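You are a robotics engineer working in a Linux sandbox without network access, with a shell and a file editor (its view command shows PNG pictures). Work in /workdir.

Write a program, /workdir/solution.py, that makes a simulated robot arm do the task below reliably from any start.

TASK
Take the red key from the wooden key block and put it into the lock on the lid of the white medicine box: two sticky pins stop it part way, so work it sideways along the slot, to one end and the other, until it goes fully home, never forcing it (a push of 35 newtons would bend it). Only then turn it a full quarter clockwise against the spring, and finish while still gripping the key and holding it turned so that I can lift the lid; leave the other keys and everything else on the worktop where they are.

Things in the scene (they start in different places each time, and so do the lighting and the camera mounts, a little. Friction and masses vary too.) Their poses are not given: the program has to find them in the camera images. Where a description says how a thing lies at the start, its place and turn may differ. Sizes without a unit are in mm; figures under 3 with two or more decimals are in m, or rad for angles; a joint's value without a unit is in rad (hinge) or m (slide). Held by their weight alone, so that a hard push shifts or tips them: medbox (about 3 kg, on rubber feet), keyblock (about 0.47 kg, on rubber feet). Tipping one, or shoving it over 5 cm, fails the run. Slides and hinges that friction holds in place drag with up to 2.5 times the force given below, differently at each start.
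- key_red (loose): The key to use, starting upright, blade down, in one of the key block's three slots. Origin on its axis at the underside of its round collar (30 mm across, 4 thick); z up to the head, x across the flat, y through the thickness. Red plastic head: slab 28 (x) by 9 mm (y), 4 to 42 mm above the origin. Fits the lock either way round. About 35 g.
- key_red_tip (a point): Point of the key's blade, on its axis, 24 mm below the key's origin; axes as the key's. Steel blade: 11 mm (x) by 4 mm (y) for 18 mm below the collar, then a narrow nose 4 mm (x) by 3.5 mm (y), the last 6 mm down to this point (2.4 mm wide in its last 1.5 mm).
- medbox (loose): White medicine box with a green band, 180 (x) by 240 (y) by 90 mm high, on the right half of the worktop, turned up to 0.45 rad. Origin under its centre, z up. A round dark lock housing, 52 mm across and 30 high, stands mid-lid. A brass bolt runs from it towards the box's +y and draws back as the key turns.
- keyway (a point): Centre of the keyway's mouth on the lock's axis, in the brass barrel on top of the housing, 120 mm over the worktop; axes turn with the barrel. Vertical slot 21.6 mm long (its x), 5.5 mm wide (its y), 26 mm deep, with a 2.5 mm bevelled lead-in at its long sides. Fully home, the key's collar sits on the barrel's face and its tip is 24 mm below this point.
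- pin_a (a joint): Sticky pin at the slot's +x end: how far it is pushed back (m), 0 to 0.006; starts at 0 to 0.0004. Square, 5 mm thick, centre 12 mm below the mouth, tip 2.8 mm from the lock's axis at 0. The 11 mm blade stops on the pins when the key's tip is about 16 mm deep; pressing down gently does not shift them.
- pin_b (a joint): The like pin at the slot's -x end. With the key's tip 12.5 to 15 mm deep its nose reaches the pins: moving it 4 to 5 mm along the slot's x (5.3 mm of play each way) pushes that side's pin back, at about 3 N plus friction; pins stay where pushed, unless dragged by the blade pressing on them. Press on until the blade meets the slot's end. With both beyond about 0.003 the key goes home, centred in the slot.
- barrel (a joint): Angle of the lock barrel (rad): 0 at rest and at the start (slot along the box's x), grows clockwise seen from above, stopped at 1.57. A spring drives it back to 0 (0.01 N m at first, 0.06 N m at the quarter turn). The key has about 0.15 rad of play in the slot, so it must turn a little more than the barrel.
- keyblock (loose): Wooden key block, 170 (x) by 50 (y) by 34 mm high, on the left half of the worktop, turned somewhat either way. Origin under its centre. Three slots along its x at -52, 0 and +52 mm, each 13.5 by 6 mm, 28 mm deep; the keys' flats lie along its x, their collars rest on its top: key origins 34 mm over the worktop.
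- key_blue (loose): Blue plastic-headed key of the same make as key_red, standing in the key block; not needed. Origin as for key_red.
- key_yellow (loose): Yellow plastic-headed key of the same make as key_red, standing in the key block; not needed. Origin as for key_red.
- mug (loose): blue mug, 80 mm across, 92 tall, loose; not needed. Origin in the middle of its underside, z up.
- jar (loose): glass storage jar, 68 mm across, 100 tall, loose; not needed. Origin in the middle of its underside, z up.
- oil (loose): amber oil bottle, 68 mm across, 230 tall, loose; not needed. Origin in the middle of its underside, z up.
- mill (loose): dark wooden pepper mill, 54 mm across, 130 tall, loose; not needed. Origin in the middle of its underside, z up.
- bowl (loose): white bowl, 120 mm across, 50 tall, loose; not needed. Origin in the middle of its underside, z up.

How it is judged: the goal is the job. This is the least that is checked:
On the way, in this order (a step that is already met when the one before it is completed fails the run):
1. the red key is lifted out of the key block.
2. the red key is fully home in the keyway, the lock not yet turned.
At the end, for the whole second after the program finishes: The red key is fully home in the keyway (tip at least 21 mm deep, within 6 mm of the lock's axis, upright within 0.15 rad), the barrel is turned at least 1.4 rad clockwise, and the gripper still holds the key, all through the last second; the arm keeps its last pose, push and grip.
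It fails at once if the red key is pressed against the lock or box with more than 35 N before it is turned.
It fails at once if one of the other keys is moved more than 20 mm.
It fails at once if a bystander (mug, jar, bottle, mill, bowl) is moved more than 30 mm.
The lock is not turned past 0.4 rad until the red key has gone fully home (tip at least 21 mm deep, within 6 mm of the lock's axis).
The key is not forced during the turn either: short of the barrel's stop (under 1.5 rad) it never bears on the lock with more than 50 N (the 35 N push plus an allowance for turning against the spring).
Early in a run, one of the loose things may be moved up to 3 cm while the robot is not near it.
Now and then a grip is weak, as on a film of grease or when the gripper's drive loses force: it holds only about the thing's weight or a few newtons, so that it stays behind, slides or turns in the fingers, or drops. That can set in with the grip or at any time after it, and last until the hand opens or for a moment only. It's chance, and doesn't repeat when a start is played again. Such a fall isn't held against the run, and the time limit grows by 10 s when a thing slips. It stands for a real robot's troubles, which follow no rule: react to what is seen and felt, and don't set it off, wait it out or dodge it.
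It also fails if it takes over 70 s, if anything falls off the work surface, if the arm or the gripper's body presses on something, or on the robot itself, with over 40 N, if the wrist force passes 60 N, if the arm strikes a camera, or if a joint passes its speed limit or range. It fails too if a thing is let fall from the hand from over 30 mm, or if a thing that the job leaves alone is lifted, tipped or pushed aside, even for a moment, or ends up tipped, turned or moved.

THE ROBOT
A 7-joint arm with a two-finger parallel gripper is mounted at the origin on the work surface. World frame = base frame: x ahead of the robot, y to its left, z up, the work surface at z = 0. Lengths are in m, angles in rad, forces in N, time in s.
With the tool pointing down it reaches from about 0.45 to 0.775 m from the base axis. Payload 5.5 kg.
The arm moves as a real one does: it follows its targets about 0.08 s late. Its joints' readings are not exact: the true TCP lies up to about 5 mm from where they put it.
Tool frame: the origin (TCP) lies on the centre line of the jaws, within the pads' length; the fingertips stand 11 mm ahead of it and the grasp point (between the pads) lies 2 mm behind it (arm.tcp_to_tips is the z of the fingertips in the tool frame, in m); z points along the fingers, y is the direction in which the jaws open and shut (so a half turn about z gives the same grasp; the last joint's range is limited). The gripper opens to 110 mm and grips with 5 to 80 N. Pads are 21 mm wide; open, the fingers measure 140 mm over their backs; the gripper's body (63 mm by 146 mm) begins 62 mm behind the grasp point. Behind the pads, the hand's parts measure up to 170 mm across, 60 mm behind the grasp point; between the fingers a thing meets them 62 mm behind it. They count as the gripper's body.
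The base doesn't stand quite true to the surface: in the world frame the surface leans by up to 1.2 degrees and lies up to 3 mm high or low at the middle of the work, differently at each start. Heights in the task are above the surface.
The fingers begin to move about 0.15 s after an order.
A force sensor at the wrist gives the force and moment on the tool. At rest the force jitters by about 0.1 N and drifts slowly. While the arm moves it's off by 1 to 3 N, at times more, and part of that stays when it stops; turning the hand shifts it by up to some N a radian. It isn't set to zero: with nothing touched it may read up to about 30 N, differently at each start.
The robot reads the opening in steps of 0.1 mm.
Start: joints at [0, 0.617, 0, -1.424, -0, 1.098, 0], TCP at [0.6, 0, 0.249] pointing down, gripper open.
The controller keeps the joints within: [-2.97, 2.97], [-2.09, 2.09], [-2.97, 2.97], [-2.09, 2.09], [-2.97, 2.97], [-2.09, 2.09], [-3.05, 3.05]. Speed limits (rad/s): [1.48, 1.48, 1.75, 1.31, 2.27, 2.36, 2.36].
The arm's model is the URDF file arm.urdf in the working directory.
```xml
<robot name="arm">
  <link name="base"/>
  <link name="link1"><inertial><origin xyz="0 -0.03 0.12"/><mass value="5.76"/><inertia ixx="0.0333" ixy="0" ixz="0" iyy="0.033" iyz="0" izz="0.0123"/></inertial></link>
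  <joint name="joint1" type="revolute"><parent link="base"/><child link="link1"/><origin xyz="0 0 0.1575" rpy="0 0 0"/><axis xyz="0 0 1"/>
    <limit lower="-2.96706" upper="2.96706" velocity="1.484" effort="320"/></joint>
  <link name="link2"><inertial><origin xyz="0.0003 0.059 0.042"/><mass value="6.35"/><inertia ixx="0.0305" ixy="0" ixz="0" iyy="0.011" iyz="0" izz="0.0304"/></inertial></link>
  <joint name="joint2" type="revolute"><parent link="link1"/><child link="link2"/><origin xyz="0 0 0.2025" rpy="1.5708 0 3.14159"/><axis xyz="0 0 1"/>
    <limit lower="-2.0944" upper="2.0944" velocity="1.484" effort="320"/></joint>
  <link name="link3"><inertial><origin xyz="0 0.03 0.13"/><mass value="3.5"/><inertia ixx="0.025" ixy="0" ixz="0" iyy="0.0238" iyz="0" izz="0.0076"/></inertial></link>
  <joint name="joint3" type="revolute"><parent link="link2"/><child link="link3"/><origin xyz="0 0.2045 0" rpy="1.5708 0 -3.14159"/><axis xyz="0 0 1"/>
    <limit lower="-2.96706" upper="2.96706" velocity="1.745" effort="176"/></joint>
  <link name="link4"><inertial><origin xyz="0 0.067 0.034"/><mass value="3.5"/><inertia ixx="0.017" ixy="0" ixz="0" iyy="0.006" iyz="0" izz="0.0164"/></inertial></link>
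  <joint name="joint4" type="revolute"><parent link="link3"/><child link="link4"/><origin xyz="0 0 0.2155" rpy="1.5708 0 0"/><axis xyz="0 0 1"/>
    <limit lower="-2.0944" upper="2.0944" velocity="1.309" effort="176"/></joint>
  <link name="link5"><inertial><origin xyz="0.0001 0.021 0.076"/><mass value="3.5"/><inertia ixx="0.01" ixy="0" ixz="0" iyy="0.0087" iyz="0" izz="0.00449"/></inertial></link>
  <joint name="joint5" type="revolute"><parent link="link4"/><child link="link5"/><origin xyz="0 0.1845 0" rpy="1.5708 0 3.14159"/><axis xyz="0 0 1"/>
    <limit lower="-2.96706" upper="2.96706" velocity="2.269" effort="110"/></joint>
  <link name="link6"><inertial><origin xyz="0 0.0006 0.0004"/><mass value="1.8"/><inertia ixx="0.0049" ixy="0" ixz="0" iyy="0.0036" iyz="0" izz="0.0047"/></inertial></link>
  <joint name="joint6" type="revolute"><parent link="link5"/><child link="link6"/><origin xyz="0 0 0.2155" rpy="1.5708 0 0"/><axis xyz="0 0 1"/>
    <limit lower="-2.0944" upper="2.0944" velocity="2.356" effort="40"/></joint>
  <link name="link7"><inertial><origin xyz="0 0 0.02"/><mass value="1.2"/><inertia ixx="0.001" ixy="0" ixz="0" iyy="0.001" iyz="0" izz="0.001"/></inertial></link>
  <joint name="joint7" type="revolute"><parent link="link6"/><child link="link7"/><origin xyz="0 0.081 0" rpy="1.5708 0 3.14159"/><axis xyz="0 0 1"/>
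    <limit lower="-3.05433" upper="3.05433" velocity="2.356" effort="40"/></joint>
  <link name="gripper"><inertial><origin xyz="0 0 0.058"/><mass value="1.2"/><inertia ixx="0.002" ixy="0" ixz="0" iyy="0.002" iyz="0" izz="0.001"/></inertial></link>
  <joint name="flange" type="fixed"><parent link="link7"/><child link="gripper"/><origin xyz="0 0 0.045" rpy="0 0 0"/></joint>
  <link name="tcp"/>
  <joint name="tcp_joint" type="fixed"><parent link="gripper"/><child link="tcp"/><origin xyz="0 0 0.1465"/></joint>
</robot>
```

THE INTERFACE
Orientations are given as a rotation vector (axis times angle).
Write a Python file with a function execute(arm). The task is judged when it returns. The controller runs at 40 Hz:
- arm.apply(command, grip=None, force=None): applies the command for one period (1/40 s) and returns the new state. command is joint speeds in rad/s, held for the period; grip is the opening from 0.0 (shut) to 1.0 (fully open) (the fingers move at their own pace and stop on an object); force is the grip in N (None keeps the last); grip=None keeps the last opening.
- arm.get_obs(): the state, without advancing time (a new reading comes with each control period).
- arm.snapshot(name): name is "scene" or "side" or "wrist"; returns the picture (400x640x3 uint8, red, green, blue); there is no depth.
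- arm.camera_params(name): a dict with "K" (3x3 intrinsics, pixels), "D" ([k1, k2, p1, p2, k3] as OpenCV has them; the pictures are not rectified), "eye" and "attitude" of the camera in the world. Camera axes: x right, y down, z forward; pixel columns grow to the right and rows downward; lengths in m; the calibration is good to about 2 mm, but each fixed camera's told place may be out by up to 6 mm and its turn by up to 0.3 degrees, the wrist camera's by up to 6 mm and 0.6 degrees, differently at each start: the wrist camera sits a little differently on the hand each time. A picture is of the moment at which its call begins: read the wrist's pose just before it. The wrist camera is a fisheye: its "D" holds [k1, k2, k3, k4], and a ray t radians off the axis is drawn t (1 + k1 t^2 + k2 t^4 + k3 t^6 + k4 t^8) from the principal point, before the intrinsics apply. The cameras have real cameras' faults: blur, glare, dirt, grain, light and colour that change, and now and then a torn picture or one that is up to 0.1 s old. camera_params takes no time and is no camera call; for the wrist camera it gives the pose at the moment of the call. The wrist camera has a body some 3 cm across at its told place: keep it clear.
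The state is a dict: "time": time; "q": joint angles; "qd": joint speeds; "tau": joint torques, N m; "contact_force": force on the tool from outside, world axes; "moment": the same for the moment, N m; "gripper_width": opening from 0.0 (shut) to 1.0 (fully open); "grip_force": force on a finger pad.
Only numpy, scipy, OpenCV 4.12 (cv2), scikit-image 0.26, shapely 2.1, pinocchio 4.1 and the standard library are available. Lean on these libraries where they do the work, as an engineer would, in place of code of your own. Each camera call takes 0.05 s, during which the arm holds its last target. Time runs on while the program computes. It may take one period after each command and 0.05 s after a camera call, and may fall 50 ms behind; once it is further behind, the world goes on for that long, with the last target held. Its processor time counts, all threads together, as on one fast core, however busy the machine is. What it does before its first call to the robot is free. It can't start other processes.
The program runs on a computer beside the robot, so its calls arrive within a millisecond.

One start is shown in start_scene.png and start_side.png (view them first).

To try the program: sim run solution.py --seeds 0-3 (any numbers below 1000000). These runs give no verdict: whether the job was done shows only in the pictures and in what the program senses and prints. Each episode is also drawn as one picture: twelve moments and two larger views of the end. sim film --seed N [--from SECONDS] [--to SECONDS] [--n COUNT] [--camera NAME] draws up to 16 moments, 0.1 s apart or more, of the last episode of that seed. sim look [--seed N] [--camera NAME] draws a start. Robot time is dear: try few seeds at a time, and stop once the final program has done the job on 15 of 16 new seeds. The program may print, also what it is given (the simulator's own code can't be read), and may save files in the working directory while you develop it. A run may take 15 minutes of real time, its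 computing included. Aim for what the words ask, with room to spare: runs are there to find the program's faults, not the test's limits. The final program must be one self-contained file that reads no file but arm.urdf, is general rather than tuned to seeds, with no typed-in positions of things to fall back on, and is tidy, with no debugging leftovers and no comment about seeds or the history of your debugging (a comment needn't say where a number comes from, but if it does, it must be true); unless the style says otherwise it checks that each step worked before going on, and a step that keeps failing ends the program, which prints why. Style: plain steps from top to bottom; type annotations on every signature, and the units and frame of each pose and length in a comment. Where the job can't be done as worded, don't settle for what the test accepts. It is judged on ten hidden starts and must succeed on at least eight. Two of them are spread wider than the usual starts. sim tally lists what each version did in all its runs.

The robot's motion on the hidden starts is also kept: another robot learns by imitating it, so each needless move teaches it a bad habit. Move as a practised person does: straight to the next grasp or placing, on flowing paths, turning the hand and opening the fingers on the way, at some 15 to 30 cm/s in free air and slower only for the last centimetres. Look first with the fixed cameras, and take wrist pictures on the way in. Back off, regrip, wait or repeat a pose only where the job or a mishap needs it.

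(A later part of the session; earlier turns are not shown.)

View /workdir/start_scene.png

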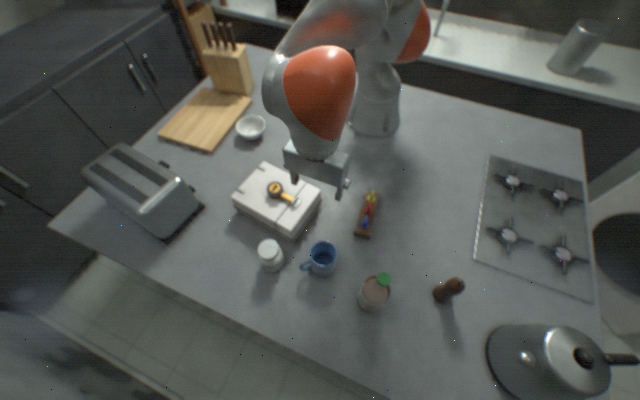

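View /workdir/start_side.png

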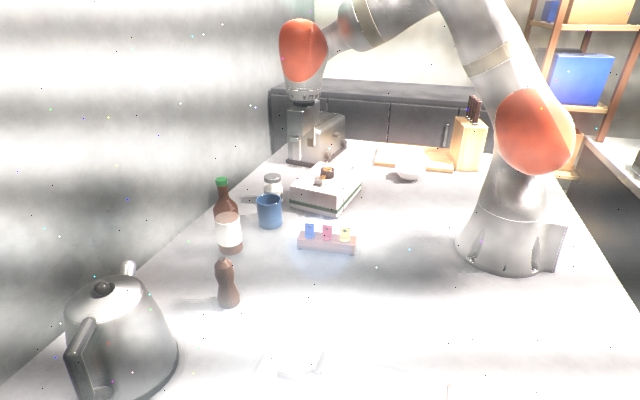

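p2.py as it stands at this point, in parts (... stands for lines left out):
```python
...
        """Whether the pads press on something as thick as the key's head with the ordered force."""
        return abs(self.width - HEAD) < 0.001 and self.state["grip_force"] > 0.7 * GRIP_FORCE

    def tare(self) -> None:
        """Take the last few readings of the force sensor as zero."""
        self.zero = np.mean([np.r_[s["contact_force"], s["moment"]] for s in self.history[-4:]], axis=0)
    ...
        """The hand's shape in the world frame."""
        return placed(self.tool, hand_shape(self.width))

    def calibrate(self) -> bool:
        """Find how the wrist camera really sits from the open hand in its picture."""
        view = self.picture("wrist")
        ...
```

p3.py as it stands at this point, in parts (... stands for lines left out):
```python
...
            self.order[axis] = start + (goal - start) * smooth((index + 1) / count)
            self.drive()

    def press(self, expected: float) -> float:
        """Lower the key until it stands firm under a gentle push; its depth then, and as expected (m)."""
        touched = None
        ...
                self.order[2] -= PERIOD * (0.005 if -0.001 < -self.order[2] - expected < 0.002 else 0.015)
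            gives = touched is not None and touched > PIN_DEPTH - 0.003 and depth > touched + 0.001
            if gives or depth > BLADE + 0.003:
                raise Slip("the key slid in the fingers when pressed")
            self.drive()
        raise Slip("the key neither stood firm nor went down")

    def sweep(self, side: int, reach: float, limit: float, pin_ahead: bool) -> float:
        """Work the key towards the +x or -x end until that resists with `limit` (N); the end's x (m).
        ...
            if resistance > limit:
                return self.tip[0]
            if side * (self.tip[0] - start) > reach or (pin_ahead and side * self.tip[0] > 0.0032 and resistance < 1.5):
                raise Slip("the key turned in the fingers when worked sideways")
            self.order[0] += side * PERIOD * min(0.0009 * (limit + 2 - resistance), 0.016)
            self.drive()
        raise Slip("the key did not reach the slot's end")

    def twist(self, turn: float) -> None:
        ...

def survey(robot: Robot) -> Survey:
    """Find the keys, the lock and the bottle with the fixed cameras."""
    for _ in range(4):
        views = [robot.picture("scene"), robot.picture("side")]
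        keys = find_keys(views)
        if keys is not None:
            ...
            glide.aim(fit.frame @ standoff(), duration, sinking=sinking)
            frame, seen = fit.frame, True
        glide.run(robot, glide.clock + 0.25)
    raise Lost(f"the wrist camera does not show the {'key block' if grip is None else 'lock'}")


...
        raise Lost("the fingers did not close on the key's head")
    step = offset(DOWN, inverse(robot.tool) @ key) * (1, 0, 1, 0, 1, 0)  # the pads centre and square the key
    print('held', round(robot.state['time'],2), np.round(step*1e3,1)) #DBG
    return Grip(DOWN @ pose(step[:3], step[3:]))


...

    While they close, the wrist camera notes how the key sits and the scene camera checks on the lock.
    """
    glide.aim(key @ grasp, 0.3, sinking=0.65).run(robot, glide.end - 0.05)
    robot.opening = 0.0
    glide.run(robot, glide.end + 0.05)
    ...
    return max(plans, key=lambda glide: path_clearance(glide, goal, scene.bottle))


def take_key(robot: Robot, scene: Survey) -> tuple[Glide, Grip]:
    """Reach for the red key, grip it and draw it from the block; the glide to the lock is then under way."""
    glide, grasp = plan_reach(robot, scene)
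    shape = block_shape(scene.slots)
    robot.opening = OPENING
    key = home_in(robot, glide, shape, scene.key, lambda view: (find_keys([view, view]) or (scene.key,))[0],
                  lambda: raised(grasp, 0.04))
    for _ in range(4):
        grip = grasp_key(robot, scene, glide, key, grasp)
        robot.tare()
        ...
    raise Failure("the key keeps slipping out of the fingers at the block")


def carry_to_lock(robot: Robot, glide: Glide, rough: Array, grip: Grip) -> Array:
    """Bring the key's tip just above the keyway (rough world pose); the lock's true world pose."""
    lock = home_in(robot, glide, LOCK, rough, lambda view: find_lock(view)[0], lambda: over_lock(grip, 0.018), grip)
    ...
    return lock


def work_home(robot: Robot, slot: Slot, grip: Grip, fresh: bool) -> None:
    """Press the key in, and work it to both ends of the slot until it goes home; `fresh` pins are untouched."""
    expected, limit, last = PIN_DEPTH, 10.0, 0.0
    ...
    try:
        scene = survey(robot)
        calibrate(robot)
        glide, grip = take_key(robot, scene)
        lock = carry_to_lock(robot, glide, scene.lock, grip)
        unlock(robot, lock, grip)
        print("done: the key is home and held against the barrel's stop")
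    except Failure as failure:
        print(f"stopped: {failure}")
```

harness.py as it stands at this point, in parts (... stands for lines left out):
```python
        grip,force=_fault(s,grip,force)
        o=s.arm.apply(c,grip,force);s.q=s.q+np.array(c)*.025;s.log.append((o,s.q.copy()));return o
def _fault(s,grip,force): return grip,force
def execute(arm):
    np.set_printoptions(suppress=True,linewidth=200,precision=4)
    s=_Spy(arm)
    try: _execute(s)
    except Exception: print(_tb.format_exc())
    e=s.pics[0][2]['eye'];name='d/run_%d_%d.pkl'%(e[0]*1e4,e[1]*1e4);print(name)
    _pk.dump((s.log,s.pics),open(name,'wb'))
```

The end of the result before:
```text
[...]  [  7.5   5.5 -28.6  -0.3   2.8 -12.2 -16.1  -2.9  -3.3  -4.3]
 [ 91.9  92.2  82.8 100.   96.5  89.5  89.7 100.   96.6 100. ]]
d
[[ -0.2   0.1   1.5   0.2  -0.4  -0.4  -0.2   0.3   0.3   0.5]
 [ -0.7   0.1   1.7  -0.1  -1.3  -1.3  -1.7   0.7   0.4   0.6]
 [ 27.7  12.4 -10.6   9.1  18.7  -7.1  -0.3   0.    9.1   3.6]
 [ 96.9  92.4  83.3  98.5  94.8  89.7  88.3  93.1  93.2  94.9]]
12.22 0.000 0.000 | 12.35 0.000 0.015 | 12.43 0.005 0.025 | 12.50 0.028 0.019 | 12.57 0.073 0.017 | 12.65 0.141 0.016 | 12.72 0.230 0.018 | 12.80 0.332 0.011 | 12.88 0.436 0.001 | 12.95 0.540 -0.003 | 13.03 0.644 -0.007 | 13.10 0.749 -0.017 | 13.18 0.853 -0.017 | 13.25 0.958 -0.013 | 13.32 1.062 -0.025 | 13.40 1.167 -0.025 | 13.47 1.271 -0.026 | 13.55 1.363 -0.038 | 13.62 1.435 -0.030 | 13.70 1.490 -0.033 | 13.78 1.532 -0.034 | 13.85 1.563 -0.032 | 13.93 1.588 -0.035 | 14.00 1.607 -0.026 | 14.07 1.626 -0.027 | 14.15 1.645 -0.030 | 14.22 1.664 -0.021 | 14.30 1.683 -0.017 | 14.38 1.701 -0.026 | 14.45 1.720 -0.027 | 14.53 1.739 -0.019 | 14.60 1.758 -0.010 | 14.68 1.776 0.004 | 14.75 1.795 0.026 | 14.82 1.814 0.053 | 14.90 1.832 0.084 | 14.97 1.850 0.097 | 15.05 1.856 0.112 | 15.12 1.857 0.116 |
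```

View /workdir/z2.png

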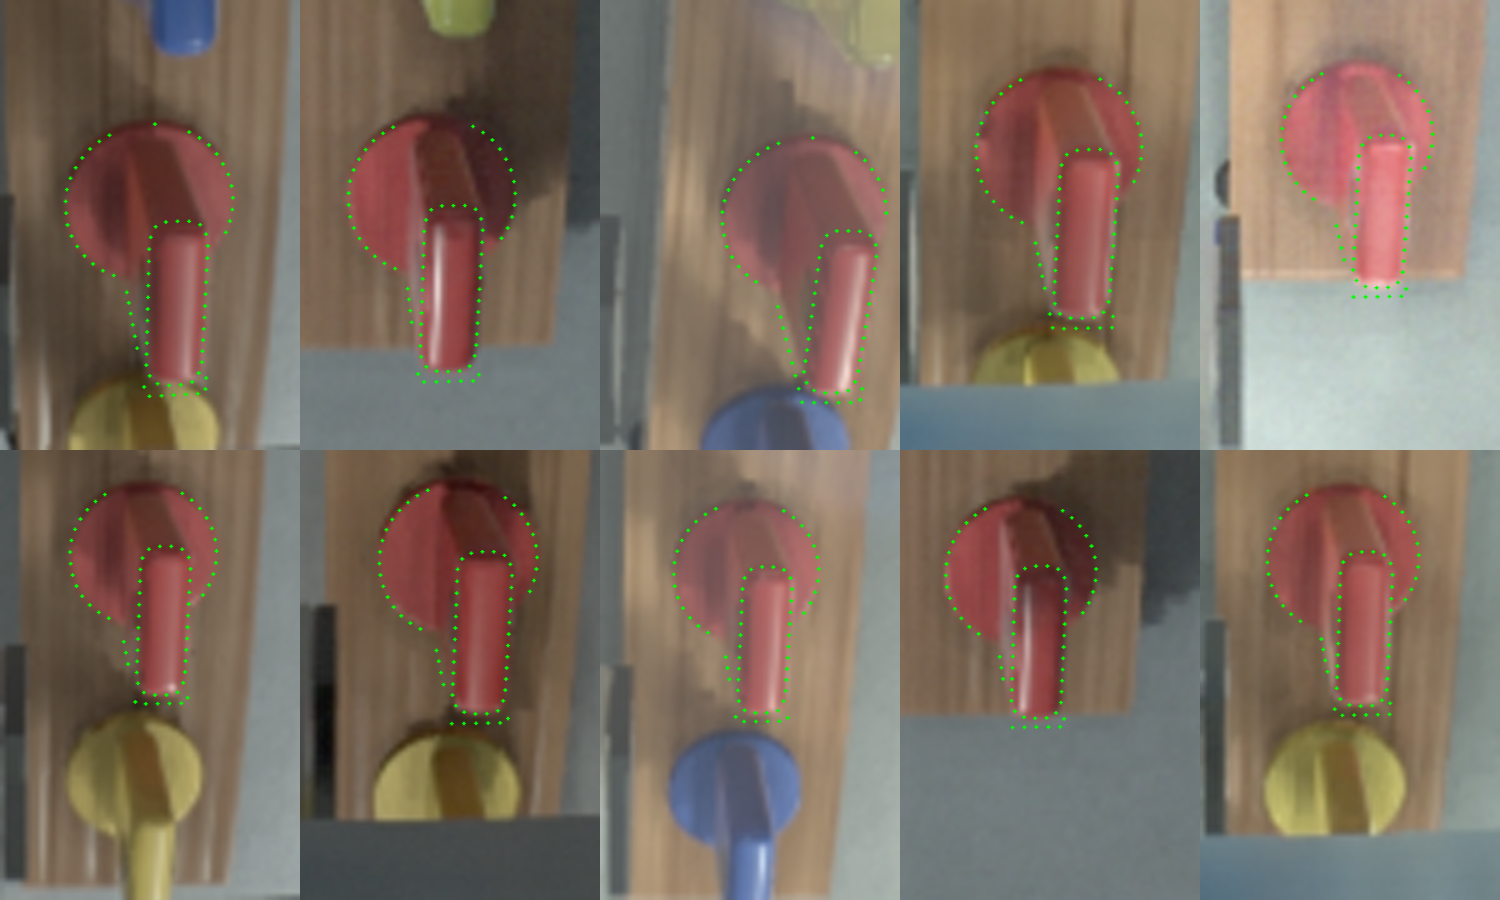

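```bash
cd /workdir; python3 - <<'E'
import re
s=open('p1.py').read()
s=s.replace('''RED_KEY = key_shape(RED)
''','''RED_KEY = key_shape(RED)
RED_KEY_FROM_ABOVE = [  # m, key frame: its flanks mirror the white lid, so only the tops of head and collar count
    Solid(cuboid((-0.0135, 0.0135), (-0.0042, 0.0042), (0.0385, 0.042), 0.0015), RED, 2),
    Solid(cuboid((-0.014, 0.014), (-0.0045, 0.0045), (0.004, 0.042)), RED, 3, 0.0),
    Solid(cylinder(0.0149, 0.002, 0.004), RED, 3)]
''')
s=s.replace('''        if len(line.pixels) < 12:''','''        if np.count_nonzero(line.weights) < 12:''')
s=s.replace('''class Slip(Failure):''','''class Missed(Failure):
    """The key came down beside the keyway."""


class Slip(Failure):''').replace('"""The key, or the lock, is not where it was expected."""','"""The key is not where it was expected."""')
open('p1.py','w').write(s)
s=open('p2.py').read()
s=s.replace('''    def tare(self)''','''    def slackened(self, since: float) -> bool:
        """Whether the pads' force has sagged at any moment after a time (s)."""
        return any(state["grip_force"] < 0.7 * GRIP_FORCE for state in self.history if state["time"] > since)

    def tare(self)''')
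open('p2.py','w').write(s)
s=open('p3.py').read()
def rep(a,b):
    global s
    assert a in s,a
    s=s.replace(a,b)
def cut(a,b,new):
    global s
    i=s.index(a);j=s.index(b,i) if b else len(s);s=s[:i]+new+s[j:]
rep('''    def press(self''','''    def set_down(self) -> None:
        """Lower the key until it rests on something or is fully in."""
        while self.force[2] < 2.5 and self.order[2] > -BLADE:
            self.order[2] -= 0.015 * PERIOD
            self.drive()
        self.order[2] = self.tip[2]
        self.drive()

    def press(self''')
rep('''                raise Slip("the key slid in the fingers when pressed")
''','''                raise Slip("the key slid in the fingers when pressed")
            if depth > PIN_DEPTH - 0.001 and not self.robot.squeezing:
                raise Slip("the grip is weak")
''')
rep('''                raise Slip("the key turned in the fingers when worked sideways")
''','''                raise Slip("the key turned in the fingers when worked sideways")
            if not self.robot.squeezing:
                raise Slip("the grip is weak")
''')
rep("min(0.0009 * (limit + 2 - resistance), 0.016)","min(0.001 * (limit + 2.5 - resistance), 0.018)")
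cut('@dataclass\nclass Grip','def calibrate(','''@dataclass
class Grip:
    """The red key in the hand."""
    held: Array  # pose of the key in the tool frame
    since: float  # s, when the fingers closed
    slid: bool = False

    def follow(self, robot: Robot, view: View) -> None:
        """Allow for the key having slid down in the fingers, if a wrist picture shows that."""
        expected = robot.tool @ self.held
        fit = locate(view, RED_KEY, expected, (0.0004, 0.0004, 0.009, 0.003, 0.01, 0.003), robot.hand())
        slide = offset(expected, fit.frame)[2]
        print('slide', round(robot.state['time'],2), round(fit.quality,2), round(slide*1e3,1)) #DBG
        if fit.quality > GOOD and slide < -0.003:
            self.held, self.slid = self.held @ pose((0, 0, slide)), True


''')
rep("return Grip(DOWN @ pose(step[:3], step[3:]))","return Grip(DOWN @ pose(step[:3], step[3:]), robot.state[\"time\"])")
rep('''    raise Lost(f"the wrist camera does not show the {'key block' if grip is None else 'lock'}")''','''    if grip is None:
        raise Lost("the wrist camera does not show the keys where the fixed cameras did")
    raise Failure("the wrist camera does not show the lock")''')
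cut("    for _ in range(4):\n        grip = grasp_key","def carry_to_lock",'''    for _ in range(10):
        grip = grasp_key(robot, scene, glide, key, grasp)
        robot.tare()
        seated = robot.target
        glide = plan_carry(robot, scene, grip)
        while robot.squeezing and robot.target[2, 3] < seated[2, 3] + 0.022:
            glide.run(robot, glide.clock + PERIOD)
        grip.follow(robot, robot.look())
        if not grip.slid and not robot.slackened(grip.since):
            return glide, grip
        print("weak grip at the block: setting the key down and gripping again")
        Slot(robot, seated @ grip.held, grip.held).set_down()
        open_fingers(robot)
        glide = Glide(robot.target)
    raise Failure("the key keeps slipping out of the fingers at the block")


''')
rep('''    glide.aim(key @ grasp, 0.3, sinking=0.65).run(robot, glide.end - 0.05)''','''    sinking = 0.35 + 7 * (robot.target[2, 3] - (key @ grasp)[2, 3])
    glide.aim(key @ grasp, 0.3, sinking=max(sinking, 0.3)).run(robot, glide.end - 0.05)''')
cut("def work_home","def execute",'''@dataclass
class Pins:
    """What is known of the lock's pins."""
    touched: bool = False
    worked: bool = False  # the key has been to both ends of the slot at their level


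def work_home(robot: Robot, slot: Slot, grip: Grip, pins: Pins) -> None:
    """Press the key in, and work it to both ends of the slot until it goes fully home."""
    limit, last = 10.0, -1.0  # N at the slot's ends, and m of depth before the last working
    for _ in range(5):
        expected = BLADE if pins.worked or -slot.tip[2] > HOME_DEPTH else PIN_DEPTH
        depth = slot.press(expected)
        print('press', round(robot.state['time'],2), np.round(slot.tip*1e3,2), np.round(slot.force,1)) #DBG
        shaken = robot.slackened(grip.since) and abs(depth - expected) > 0.002
        if depth < 0.003 and not (grip.slid or shaken):
            raise Missed("the key came down beside the keyway")
        if grip.slid or shaken or PIN_DEPTH + 0.003 < depth < HOME_DEPTH:
            raise Slip("the key has moved in the fingers")
        if depth >= HOME_DEPTH and pins.worked:
            return
        if abs(depth - last) < 0.002:
            if limit > 10:
                raise Slip("the key goes no deeper")
            limit = 14.0
        at_pins = depth > PIN_DEPTH - 0.0025
        rise = 0.0019 + (BLADE - PIN_DEPTH if depth >= HOME_DEPTH else 0)
        slot.shift(2, rise - depth, 0.15 + 30 * rise)
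        pin_ahead, pins.touched = at_pins and not pins.touched, True
        first = slot.sweep(1, PLAY + 0.004 if pin_ahead else 2 * PLAY + 0.003, limit, pin_ahead)
        second = slot.sweep(-1, 2 * PLAY + 0.0045, limit, pin_ahead)
        print('ends', round(robot.state['time'],2), round(first*1e3,2), round(second*1e3,2)) #DBG
        slot.shift(0, (first + second) / 2, 0.4)
        pins.worked, last = at_pins, depth
    raise Failure("the key does not go home")


def turn_key(robot: Robot, slot: Slot) -> None:
    """Turn the key clockwise until the barrel meets its stop; turn back if the grip gives way."""
    turn, rate, free, stopped = 0.0, 0.0, [], False  # rad, rad/s, and N m felt just short of the stop
    while not stopped and turn < 1.95 and robot.width < HEAD + 0.001:
        rate = min(rate + 4 * PERIOD, 1.4, 0.3 + 3.5 * max(1.68 - turn, 0))
        turn += rate * PERIOD
        slot.twist(turn)
        if 1.58 < turn <= 1.72:
            free.append(robot.load[5])
        stopped = turn > 1.72 and robot.load[5] > np.mean(free) + 0.05
    robot.hold(0.2)
    print('turn', round(robot.state['time'],2), round(turn,3), round(robot.load[5] - np.mean(free or [0]),3), np.round(slot.tip*1e3,2), np.round(slot.force,1)) #DBG
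    if stopped and robot.width < HEAD + 0.001 and robot.state["grip_force"] > 15:
        return
    count = round((0.4 + turn / 1.2) / PERIOD)
    for index in range(count):
        slot.twist(turn * (1 - smooth((index + 1) / count)))
    raise Slip("the grip did not hold the barrel against its stop")


def find_key_in_lock(robot: Robot, lock: Array) -> Array:
    """World pose of the released key in the lock (world pose), squared to the slot's long sides."""
    guesses = [lock @ pose((0, 0, -0.010), (0, lean, 0)) @ pose((0, 0, 0.018)) for lean in (0, -0.2, 0.2, -0.45, 0.45)]
    for _ in range(3):
        view, hand = robot.look(), robot.hand()
        fits = [locate(view, RED_KEY_FROM_ABOVE, guess, (0.003, 0.0015, 0.005, 0.05, 0.1, 0.05), hand) for guess in guesses]
        fit = max(fits, key=lambda each: each.quality)
        print('keyinlock', [round(f.quality,2) for f in fits], np.round(offset(lock, fit.frame)*1e3,1)) #DBG
        if fit.quality > GOOD:
            x, _, z, _, lean, _ = offset(lock, fit.frame)
            if abs(lean) < 0.08 and z < BLADE - PIN_DEPTH + 0.003:
                rest = 0.0 if z < 0.0045 else BLADE - PIN_DEPTH  # upright, it is either home or on the pins
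                sight = moved(inverse(lock), view.camera[:3, 3]) - (x, 0, z)
                x, z, lean = x + (rest - z) * sight[0] / sight[2], rest, lean if rest else 0.0
            return lock @ pose((x, 0, z), (0, lean, 0))
    raise Lost("the key is not standing in the lock")


def regrip_in_lock(robot: Robot, lock: Array, grasp: Array) -> Grip:
    """Let the key stand in the lock (world pose), grip it afresh as it leans, and set it upright.

    `grasp` is the tool's pose in the key frame.
    """
    robot.opening = OPENING
    viewpoint = lock @ pose((-0.008, 0, 0.042)) @ grasp
    glide = Glide(robot.target).aim(viewpoint, travel_time(robot.target, viewpoint), 0.25)
    glide.run(robot, glide.end + 0.1)
    key = find_key_in_lock(robot, lock)
    glide.aim(key @ grasp, travel_time(viewpoint, key @ grasp) + 0.1).run(robot, glide.end)
    robot.opening = 0.0
    robot.hold(0.15)
    robot.tare()
    grip = close_on_key(robot, key)
    x, _, z, _, lean, _ = offset(lock, key @ pose((0, 0, -BLADE)))
    print('regrip', round(x*1e3,1), round(z*1e3,1), round(lean,3)) #DBG
    if -z < HOME_DEPTH or abs(lean) > 0.05:
        depth = min(-z - 0.002, PIN_DEPTH - 0.003)
        glide = Glide(robot.target).aim(key @ pose((0, 0, -z - depth)) @ inverse(grip.held), 0.35)
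        glide.aim(lock @ over_lock(grip, -depth), 0.3 + 2 * abs(lean), 0.15).run(robot, glide.end)
    return grip


def unlock(robot: Robot, lock: Array, grip: Grip, grasp: Array) -> None:
    """From the keyway's mouth (world pose), work the key home and turn it, regripping after a slip.

    `grasp` is the tool's pose in the key frame for gripping again.
    """
    pins = Pins()
    for _ in range(8):
        slot = Slot(robot, lock, grip.held)
        try:
            work_home(robot, slot, grip, pins)
            turn_key(robot, slot)
            return
        except Missed as miss:
            print(f"{miss}: looking again")
            lock = carry_to_lock(robot, Glide(robot.target).aim(lock @ over_lock(grip, 0.035), 0.9), lock, grip)
        except Slip as slip:
            print(f"{slip}: gripping again in the lock")
            grip = regrip_in_lock(robot, lock, grasp)
    raise Failure("the key keeps slipping or missing the keyway")


''')
rep("def take_key(robot: Robot, scene: Survey) -> tuple[Glide, Grip]:","def take_key(robot: Robot, scene: Survey, glide: Glide, grasp: Array) -> tuple[Glide, Grip]:")
rep("    glide, grasp = plan_reach(robot, scene)\n    shape","    shape")
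rep('''        glide, grip = take_key(robot, scene)''','''        glide, grasp = plan_reach(robot, scene)
        glide, grip = take_key(robot, scene, glide, grasp)''')
rep("unlock(robot, lock, grip)\n","unlock(robot, lock, grip, grasp)\n")
open('p3.py','w').write(s)
s=open('p1.py').read()
s=s.replace("GRIP_HEIGHT = ","HOME_DEPTH = 0.0215  # m below the mouth, a tip this deep has passed the pins\nGRIP_HEIGHT = ",1)
open('p1.py','w').write(s)
s=open('harness.py').read()
s=s.replace("    e=s.pics[0]","""    gf=[(round(o['time'],2),round(o['grip_force'],1)) for (o,_),(p,_) in zip(s.log[2:],s.log[1:]) if 8<o['gripper_width']*110<10 and abs(o['grip_force']-p['grip_force'])>3 and p['grip_force']>0]
    print('gf',gf)
    e=s.pics[0]""")
open('harness.py','w').write(s)
E
sh mk.sh; sim run dev.py --seeds 3-10 | grep -v "slide\|drawn\|plan 1"
```

```text
seed 3: ran (15.6 s)
  peaks (forces smoothed over 0.04 s; joint_speed as a share of its limit): {'wrist_N': 11.44, 'joint_speed': 0.59}
  printed:
    look 1.6 1.0 False [-8.3  1.5 -0.1 14.3 -5.7 26.4]
    look 1.9 0.94 False [ -0.1  -0.1  -0.6  -1.1 -10.   -2. ]
    look 2.2 0.92 True [ 0.3  0.   0.2 -2.7 -1.7 -1.9]
    lock 0.086 0.079 [ 19. -11.   0.   0.  -0. -40.] 0.93
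    held 3.27 [  0.1   0.  -18.7   0.   -3.1  -0. ]
    look 5.58 0.91 False [ -7.7  -8.3  -2.7   7.4  -6.8 -21.8]
    look 5.88 0.86 False [-0.8  7.2  0.5  0.6 -7.6 -6.4]
    look 6.17 0.85 False [ 0.  -0.   0.1  1.2 -2.2  1.9]
    look 6.47 0.86 True [ 0.1 -0.1  0.1  0.2 -1.   0.9]
    press 8.47 [  0.03   0.   -15.3 ] [-0.8  0.2  6. ]
    ends 10.82 6.03 -5.81
    press 12.05 [  0.13  -0.02 -23.59] [-1.2  0.3  7.7]
    turn 14.3 1.827 0.086 [  0.15  -0.23 -23.46] [-0.2 -2.7  1.8]
    done: the key is home and held against the barrel's stop
    gf []
    d/run_9646_1519.pkl
seed 4: ran (14.8 s)
  peaks (forces smoothed over 0.04 s; joint_speed as a share of its limit): {'wrist_N': 11.69, 'joint_speed': 0.59}
  printed:
    look 0.88 0.93 False [ -1.6  14.2 -11.4  -3.    5.9 -72.5]
    look 1.18 0.89 False [  1.9 -15.   13.2   7.3   5.3  72.6]
    look 1.48 0.87 False [ -0.1   0.1  -0.1  -7.4   0.3 -17.6]
    look 1.77 0.96 True [ 0.5  0.2  1.   0.  -1.5  4.4]
    lock 0.093 0.094 [0. 0. 0. 0. 0. 0.] 0.92
    held 2.75 [ -0.    0.  -19.4  -0.   -8.2   0. ]
    look 4.83 0.88 False [ 20.7   0.6   1.9 -11.8  21.4 -17.9]
    look 5.12 0.86 False [-0.1  0.5  0.2  0.4  9.5  2. ]
    look 5.42 0.83 False [  0.5   0.2   1.5   0.5 -16.6   1.5]
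    look 5.72 0.89 True [-0.1  0.1 -0.2 -0.4 -5.8  0.8]
    press 7.72 [  0.03   0.   -15.23] [-1.1 -0.   6.1]
    ends 10.03 6.33 -5.56
    press 11.25 [  0.4   -0.01 -23.51] [-1.4  0.2  8. ]
    turn 13.5 1.827 0.076 [  0.15  -0.17 -23.41] [-1.  -0.9  2. ]
    done: the key is home and held against the barrel's stop
    gf []
    d/run_9892_1849.pkl
seed 5: ran (14.72 s)
  peaks (forces smoothed over 0.04 s; joint_speed as a share of its limit): {'wrist_N': 10.67, 'joint_speed': 0.59}
  printed:
    look 1.23 0.96 False [ -6.5  -1.1   5.    6.6   0.8 -47.9]
    look 1.52 0.93 False [-1.9 -0.5 -3.5  5.3  6.3 -0.6]
    look 1.82 0.87 False [-0.5 -0.2 -0.8 -4.7  5.  -6.3]
    look 2.12 0.86 True [0.  0.2 0.9 0.  4.  2.6]
    lock 0.123 0.132 [ 0. -0.  0.  0. -0.  0.] 0.84
    held 3.08 [  1.    0.  -17.9   0.   -3.9  -0. ]
    look 4.95 0.86 False [-35.3  10.3  -3.9  19.1   7.8 -34.3]
    look 5.25 0.84 False [ 0.   0.2 -0.   2.  -0.6  0.3]
    look 5.55 0.85 False [ 0.2 -0.2  0.6  1.6  3.5 -1.5]
    look 5.85 0.86 True [ 0.1 -0.1  0.1  0.6 -4.   1.9]
    press 7.78 [  0.    -0.   -14.96] [-0.9 -0.   6.5]
    ends 10.07 5.75 -6.04
    press 11.25 [ -0.16  -0.01 -23.25] [-1.2 -0.4  9.1]
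    turn 13.43 1.805 0.079 [ -0.13  -0.23 -23.16] [ 0.3 -3.8  2.4]
    done: the key is home and held against the barrel's stop
    gf []
    d/run_9697_1393.pkl
seed 6: ran (67.2 s)
  peaks (forces smoothed over 0.04 s; joint_speed as a share of its limit): {'wrist_N': 11.19, 'joint_speed': 0.76}
  printed:
    look 1.18 0.98 False [-5.2  4.2  5.4  1.1 -1.5 -2. ]
    look 1.48 0.89 False [ 0.5  0.3  0.2  7.6  9.3 -1.9]
    look 1.77 0.89 True [-0.3  0.2 -0.6 -4.6  4.  -3.2]
    lock 0.026 0.039 [ 0.  0.  0.  0.  0. 40.] 0.83
    held 2.83 [ -0.1  -0.  -19.5  -0.   -7.7  -0. ]
    look 5.42 0.82 False [15.2  0.9 -0.8 -5.8 25.6 30.2]
    look 5.72 0.8 False [0.2 0.4 0.5 1.8 3.3 1.6]
    look 6.03 0.87 True [ 0.4  0.   1.1  2.  -9.4 -4.1]
    press 7.9 [  0.     0.01 -14.68] [-0.5  0.2  6.3]
    ends 10.28 6.58 -5.29
    press 11.43 [  0.65   0.01 -22.89] [0.2 0.2 7.3]
    turn 14.1 1.955 -0.002 [  0.22  -0.3  -22.85] [-2.4 -5.3  1.5]
    the grip did not hold the barrel against its stop: gripping again in the lock
    keyinlock [0.71, 0.74, 0.73, 0.69, 0.62] [ -0.    0.2   0.3  17.7  10.8 -86.4]
    held 18.12 [ -0.  -0. -19.  -0.   0.  -0.]
    regrip -0.1 -24.0 -0.0
    press 18.25 [ -0.11   0.01 -24.13] [-1.6  0.8  7.7]
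    turn 20.93 1.955 0.007 [  0.35   0.18 -24.01] [ 0.2 -2.1  1.9]
    the grip did not hold the barrel against its stop: gripping again in the lock
    keyinlock [0.76, 0.76, 0.71, 0.73, 0.67] [  1.    0.4   1.1  16.8   7.4 -88.2]
    held 24.95 [ -0.  -0. -19.  -0.   0.  -0.]
    regrip 0.7 -24.0 -0.0
    press 25.07 [  0.71   0.   -24.13] [-1.4  0.8  7.5]
    turn 27.75 1.955 0.002 [  0.37  -0.07 -24.  ] [-1.8 -3.2  2.2]
    the grip did not hold the barrel against its stop: gripping again in the lock
    keyinlock [0.76, 0.71, 0.7, 0.67, 0.63] [  1.    0.4   1.9  13.8  18.8 -95.5]
    held 31.77 [ -0.  -0. -19.  -0.   0.   0.]
    regrip 0.4 -24.0 -0.0
    press 31.9 [  0.39   0.   -24.13] [-1.5  0.8  7.4]
    turn 34.58 1.955 -0.005 [  0.4    0.14 -24.01] [-0.5 -1.7  2.1]
    the grip did not hold the barrel against its stop: gripping again in the lock
    keyinlock [0.67, 0.76, 0.71, 0.63, 0.66] [  1.4   0.1   1.4   7.5   4.9 -83.6]
    held 38.6 [  0.  -0. -19.  -0.  -0.   0.]
    regrip 1.0 -24.0 -0.0
    press 38.73 [  1.     0.01 -24.12] [-1.4  0.9  7.4]
    turn 41.4 1.955 -0.006 [  0.33  -0.12 -24.  ] [-2.2 -2.6  2.7]
    the grip did not hold the barrel against its stop: gripping again in the lock
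    keyinlock [0.7, 0.77, 0.75, 0.68, 0.66] [  0.9   0.2   2.1   4.2  19.3 -63. ]
    held 45.42 [ -0.  -0. -19.   0.  -0.  -0.]
    regrip 0.2 -24.0 -0.0
    press 45.55 [  0.2   -0.01 -24.13] [-1.5  0.9  7.8]
    turn 48.23 1.955 0.003 [  0.34   0.05 -24.  ] [ 0.1 -2.7  2. ]
    the grip did not hold the barrel against its stop: gripping again in the lock
    keyinlock [0.78, 0.76, 0.74, 0.65, 0.61] [  0.9   0.2   1.6   4.7  16.  -62.9]
    held 52.25 [ -0.  -0. -19.  -0.  -0.   0.]
    regrip 0.4 -24.0 -0.0
    press 52.38 [  0.42  -0.   -24.13] [-1.4  0.8  7.3]
    turn 55.05 1.955 -0.003 [  0.42   0.04 -24.  ] [-0.6 -2.6  1.8]
    the grip did not hold the barrel against its stop: gripping again in the lock
    keyinlock [0.75, 0.75, 0.69, 0.75, 0.62] [  1.8   0.3   3.3   0.4  -1.6 -58.7]
    held 59.08 [ -0.  -0. -19.  -0.  -0.  -0.]
    regrip 0.7 -24.0 -0.0
    press 59.2 [  0.78  -0.01 -24.13] [-1.5  0.8  7.4]
    turn 61.88 1.955 -0.005 [  0.39  -0.01 -23.99] [-2.  -2.4  2.3]
    the grip did not hold the barrel against its stop: gripping again in the lock
    keyinlock [0.73, 0.73, 0.75, 0.66, 0.67] [  0.9   0.1   2.1   4.7  23.9 -91.1]
    held 65.9 [ -0.  -0. -19.  -0.   0.   0.]
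    regrip 0.2 -24.0 -0.0
    stopped: the key keeps slipping or missing the keyway
    gf []
    d/run_9770_1574.pkl
seed 7: ran (20.12 s)
  peaks (forces smoothed over 0.04 s; joint_speed as a share of its limit): {'wrist_N': 10.64, 'joint_speed': 0.59}
  printed:
    look 1.73 1.0 False [-4.5  2.2  6.8 11.9 -7.5 48. ]
    look 2.02 0.99 False [ 0.1  0.2  0.1  3.9 -4.2 -6.2]
    look 2.33 0.99 True [ 0.   0.   0.6 -2.7  4.5 -5. ]
    lock 0.083 0.076 [-14. -11.   0.   0.  -0. -40.] 0.94
    held 3.38 [ -0.    0.  -19.8  -0.   -5.1  -0. ]
    weak grip at the block: setting the key down and gripping again
    lock 0.083 0.083 [ 0. -0.  0.  0.  0.  0.] 0.98
    held 5.03 [ -0.1  -0.  -20.   -0.   -5.2  -0. ]
    look 7.5 0.86 False [-0.5 -0.8 -1.7 11.8  6.9 -8.6]
    look 7.8 0.91 False [ 0.3  0.3  0.9  3.4 -7.6  2.1]
    look 8.1 0.9 True [ 0.  -0.   0.1  1.4 -1.5  0.2]
    the grip is weak: gripping again in the lock
    keyinlock [0.88, 0.88, 0.87, 0.85, 0.67] [ -0.2  -0.4   8.   -1.4  16.  -31.2]
    held 11.85 [ -0.   0. -19.   0.   0.   0.]
    regrip -0.5 -15.5 0.016
    press 12.82 [  0.06   0.01 -15.82] [-1.4  0.   7. ]
    ends 15.22 5.48 -6.33
    press 16.48 [ -0.42  -0.01 -23.98] [-2.   0.   7.7]
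    turn 18.82 1.857 0.069 [  0.14   0.29 -23.84] [ 1.1 -0.4  2. ]
    done: the key is home and held against the barrel's stop
    gf [(3.55, 45.0), (3.62, 10.6), (5.8, 45.0), (5.83, 19.0), (5.85, 10.8)]
    d/run_9495_1355.pkl
seed 8: ran (14.85 s)
  peaks (forces smoothed over 0.04 s; joint_speed as a share of its limit): {'wrist_N': 11.53, 'joint_speed': 0.59}
  printed:
    look 1.0 0.98 False [ -3.8   1.3  -1.5   2.3   7.7 -30.3]
    look 1.3 0.95 False [ 0.1 -0.   0.2  0.4  2.5 -1. ]
    look 1.6 0.94 True [-0.4 -0.1 -3.2 -5.2 -7.1 -7.2]
    look 1.9 0.92 True [ 0.6  0.2  3.4 -5.6 -0.5  0.1]
    look 2.2 0.94 True [ 0.1  0.   0.2 -2.6 -4.4  1. ]
    lock 0.049 0.039 [16. -1.  0.  0.  0.  0.] 0.94
    held 3.15 [  0.2   0.  -18.6  -0.   -2.1   0. ]
    look 4.97 0.9 False [-11.9   2.9  -0.9  -0.8  25.1 -17.5]
    look 5.28 0.84 False [ -0.4  -0.4   0.2   1.2 -12.7   0.1]
    look 5.58 0.84 False [ 0.3  0.1  0.6  0.3 -1.1 -0.8]
    look 5.88 0.82 True [-0.  -0.1  0.2  0.4 -2.9  4.3]
    press 7.83 [  0.02  -0.   -15.09] [-0.7  0.4  6.4]
    ends 10.1 6.47 -5.4
    press 11.28 [  0.53  -0.   -23.38] [-0.5  0.5  8.3]
    turn 13.55 1.835 0.075 [  0.07  -0.27 -23.25] [-1.9 -3.1  1.4]
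    done: the key is home and held against the barrel's stop
    gf []
    d/run_10021_1667.pkl
seed 9: ran (15.07 s)
  peaks (forces smoothed over 0.04 s; joint_speed as a share of its limit): {'wrist_N': 11.74, 'joint_speed': 0.59}
  printed:
    look 1.0 0.99 False [-4.5  1.3 -3.   1.6  9.4 30.8]
    look 1.3 0.97 False [ 0.1  2.7 -2.4  3.3  2.5 14.5]
    look 1.6 0.98 False [ -0.5  -3.    3.   -1.8  -0.4 -26.5]
    look 1.9 0.98 False [-0.  -0.1  0.  -0.2 -1.  -3.9]
    look 2.2 0.98 True [ 0.1 -0.   0.1 -2.6 -1.3  1.3]
    lock 0.104 0.11 [21.  2.  0.  0.  0. 60.] 0.95
    held 3.15 [  0.1   0.  -18.5  -0.    2.6  -0. ]
    look 5.33 0.84 False [ -3.4  -2.6  -1.5  -0.5  21.5 -89.3]
    look 5.62 0.83 False [ 0.3 -0.1  0.7  0.4  0.2  0.4]
    look 5.92 0.89 True [ 0.2 -0.1  0.3  0.5 -0.1  0.5]
    press 8.1 [  0.03  -0.04 -16.09] [-0.8  0.5  6.1]
    ends 10.4 5.72 -6.18
    press 11.72 [ -0.21  -0.03 -24.35] [-0.9  0.6  6.7]
    turn 13.78 1.767 0.062 [  0.05  -0.04 -24.25] [ 1.1 -0.7  2. ]
    done: the key is home and held against the barrel's stop
    gf []
    d/run_9818_1791.pkl
seed 10: ran (68.65 s)
  peaks (forces smoothed over 0.04 s; joint_speed as a share of its limit): {'wrist_N': 13.77, 'joint_speed': 0.76}
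  printed:
    look 1.35 0.96 False [-8.5  0.2  4.3  8.3  3.1 14.2]
    look 1.65 0.95 False [-0.2  0.1 -0.2  3.   4.  -4.2]
    look 1.95 0.94 True [ 0.3 -0.   1.  -2.  -2.4 -3.9]
    lock 0.067 0.096 [ 0. -0.  0.  0.  0.  0.] 0.97
    held 3.0 [ -0.    0.  -19.3   0.   -3.   -0. ]
    weak grip at the block: setting the key down and gripping again
    lock 0.066 0.067 [ 14. -17.   0.   0.   0.  40.] 0.98
    held 4.65 [  0.    0.  -19.4   0.   -3.6  -0. ]
    look 7.17 0.89 False [ -6.4  -4.2  -2.8  -5.3  27.2 -47.7]
    look 7.47 0.86 False [ 0.5  0.1  1.   3.7 -4.8 -4.9]
    look 7.78 0.88 True [ 0.2  0.1 -1.9  2.9 -4.3  0.4]
    press 9.55 [  0.02  -0.   -13.47] [-0.9 -0.   8.1]
    ends 11.85 5.92 -5.93
    press 13.0 [ -0.01  -0.   -21.69] [-0.3  0.1  9.7]
    turn 15.68 1.955 -0.076 [ -0.01  -0.17 -21.57] [-1.7 -7.   1.8]
    the grip did not hold the barrel against its stop: gripping again in the lock
    keyinlock [0.78, 0.81, 0.78, 0.81, 0.64] [ -0.2  -0.3   1.2   5.5   9.5 -37.6]
    held 19.68 [  0.   0. -19.   0.  -0.  -0.]
    regrip -0.6 -24.0 -0.0
    press 19.8 [ -0.5    0.01 -24.12] [-1.6  0.2  7. ]
    turn 22.48 1.955 -0.078 [  0.17   0.25 -24.04] [-0.4 -4.4  2.3]
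    the grip did not hold the barrel against its stop: gripping again in the lock
    keyinlock [0.95, 0.95, 0.95, 0.86, 0.69] [ 0.5 -0.   0.5  0.5  3.3  0.6]
    held 26.5 [ -0.   0. -19.   0.   0.   0.]
    regrip 0.3 -24.0 -0.0
    press 26.62 [  0.33  -0.01 -24.14] [-1.5  0.2  6.6]
    turn 29.3 1.955 -0.065 [  0.21   0.09 -24.05] [-1.9 -4.6  2. ]
    the grip did not hold the barrel against its stop: gripping again in the lock
    keyinlock [0.87, 0.87, 0.86, 0.91, 0.66] [ 0.4 -0.2  0.3  4.8  1.4 -5.1]
    held 33.33 [  0.   0. -19.   0.  -0.   0.]
    regrip 0.3 -24.0 -0.0
    press 33.45 [  0.33  -0.   -24.13] [-1.6  0.2  7.1]
    turn 36.05 1.932 -0.186 [  0.21   0.09 -24.44] [-1.5 -4.6  0.5]
    the grip did not hold the barrel against its stop: gripping again in the lock
    keyinlock [0.86, 0.84, 0.85, 0.89, 0.64] [  0.9  -0.2   1.    7.5   0.2 -24.4]
    held 40.05 [  0.  -0. -19.   0.  -0.   0.]
    regrip 0.5 -24.0 -0.0
    press 40.17 [  0.58   0.   -24.12] [-1.6  0.3  7.1]
    turn 42.85 1.955 -0.094 [  0.21  -0.03 -24.03] [-2.5 -5.2  1.9]
    the grip did not hold the barrel against its stop: gripping again in the lock
    keyinlock [0.86, 0.86, 0.86, 0.85, 0.61] [  0.3  -0.2   0.3   6.8   4.7 -20.4]
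    held 46.88 [  0.   0. -19.   0.  -0.   0.]
    regrip 0.1 -24.0 -0.0
    press 47.0 [  0.2   -0.01 -24.12] [-1.6  0.3  6.8]
    turn 49.67 1.955 -0.048 [  0.15   0.15 -24.11] [-1.6 -4.5  0.9]
    the grip did not hold the barrel against its stop: gripping again in the lock
    keyinlock [0.86, 0.87, 0.81, 0.66, 0.61] [  0.4  -0.2   0.5   8.1   4.6 -28. ]
    held 53.7 [  0.  -0. -19.   0.  -0.  -0.]
    regrip 0.2 -24.0 -0.0
    press 53.83 [  0.28   0.01 -24.13] [-1.6  0.2  6.8]
    turn 56.5 1.955 -0.036 [  0.2    0.12 -24.04] [-1.7 -4.5  1.5]
    the grip did not hold the barrel against its stop: gripping again in the lock
    keyinlock [0.89, 0.87, 0.84, 0.87, 0.66] [  0.5  -0.2   0.8   8.9   5.4 -29.6]
    held 60.52 [ -0.  -0. -19.   0.   0.   0.]
    regrip 0.3 -24.0 -0.0
    press 60.65 [  0.29   0.   -24.14] [-1.5  0.3  7. ]
    turn 63.33 1.955 -0.07 [  0.21   0.17 -24.03] [-1.7 -4.1  1.6]
    the grip did not hold the barrel against its stop: gripping again in the lock
    keyinlock [0.85, 0.87, 0.86, 0.68, 0.67] [  0.4  -0.2   0.4   6.9   3.8 -17.7]
    held 67.35 [  0.  -0. -19.  -0.  -0.  -0.]
    regrip 0.3 -24.0 -0.0
    stopped: the key keeps slipping or missing the keyway
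    gf [(3.17, 45.0), (3.25, 5.5), (33.85, 45.0), (33.88, 19.0), (33.9, 10.9), (48.83, 45.9), (48.85, 30.4), (48.88, 26.4)]
    d/run_9778_1646.pkl
8 run
```

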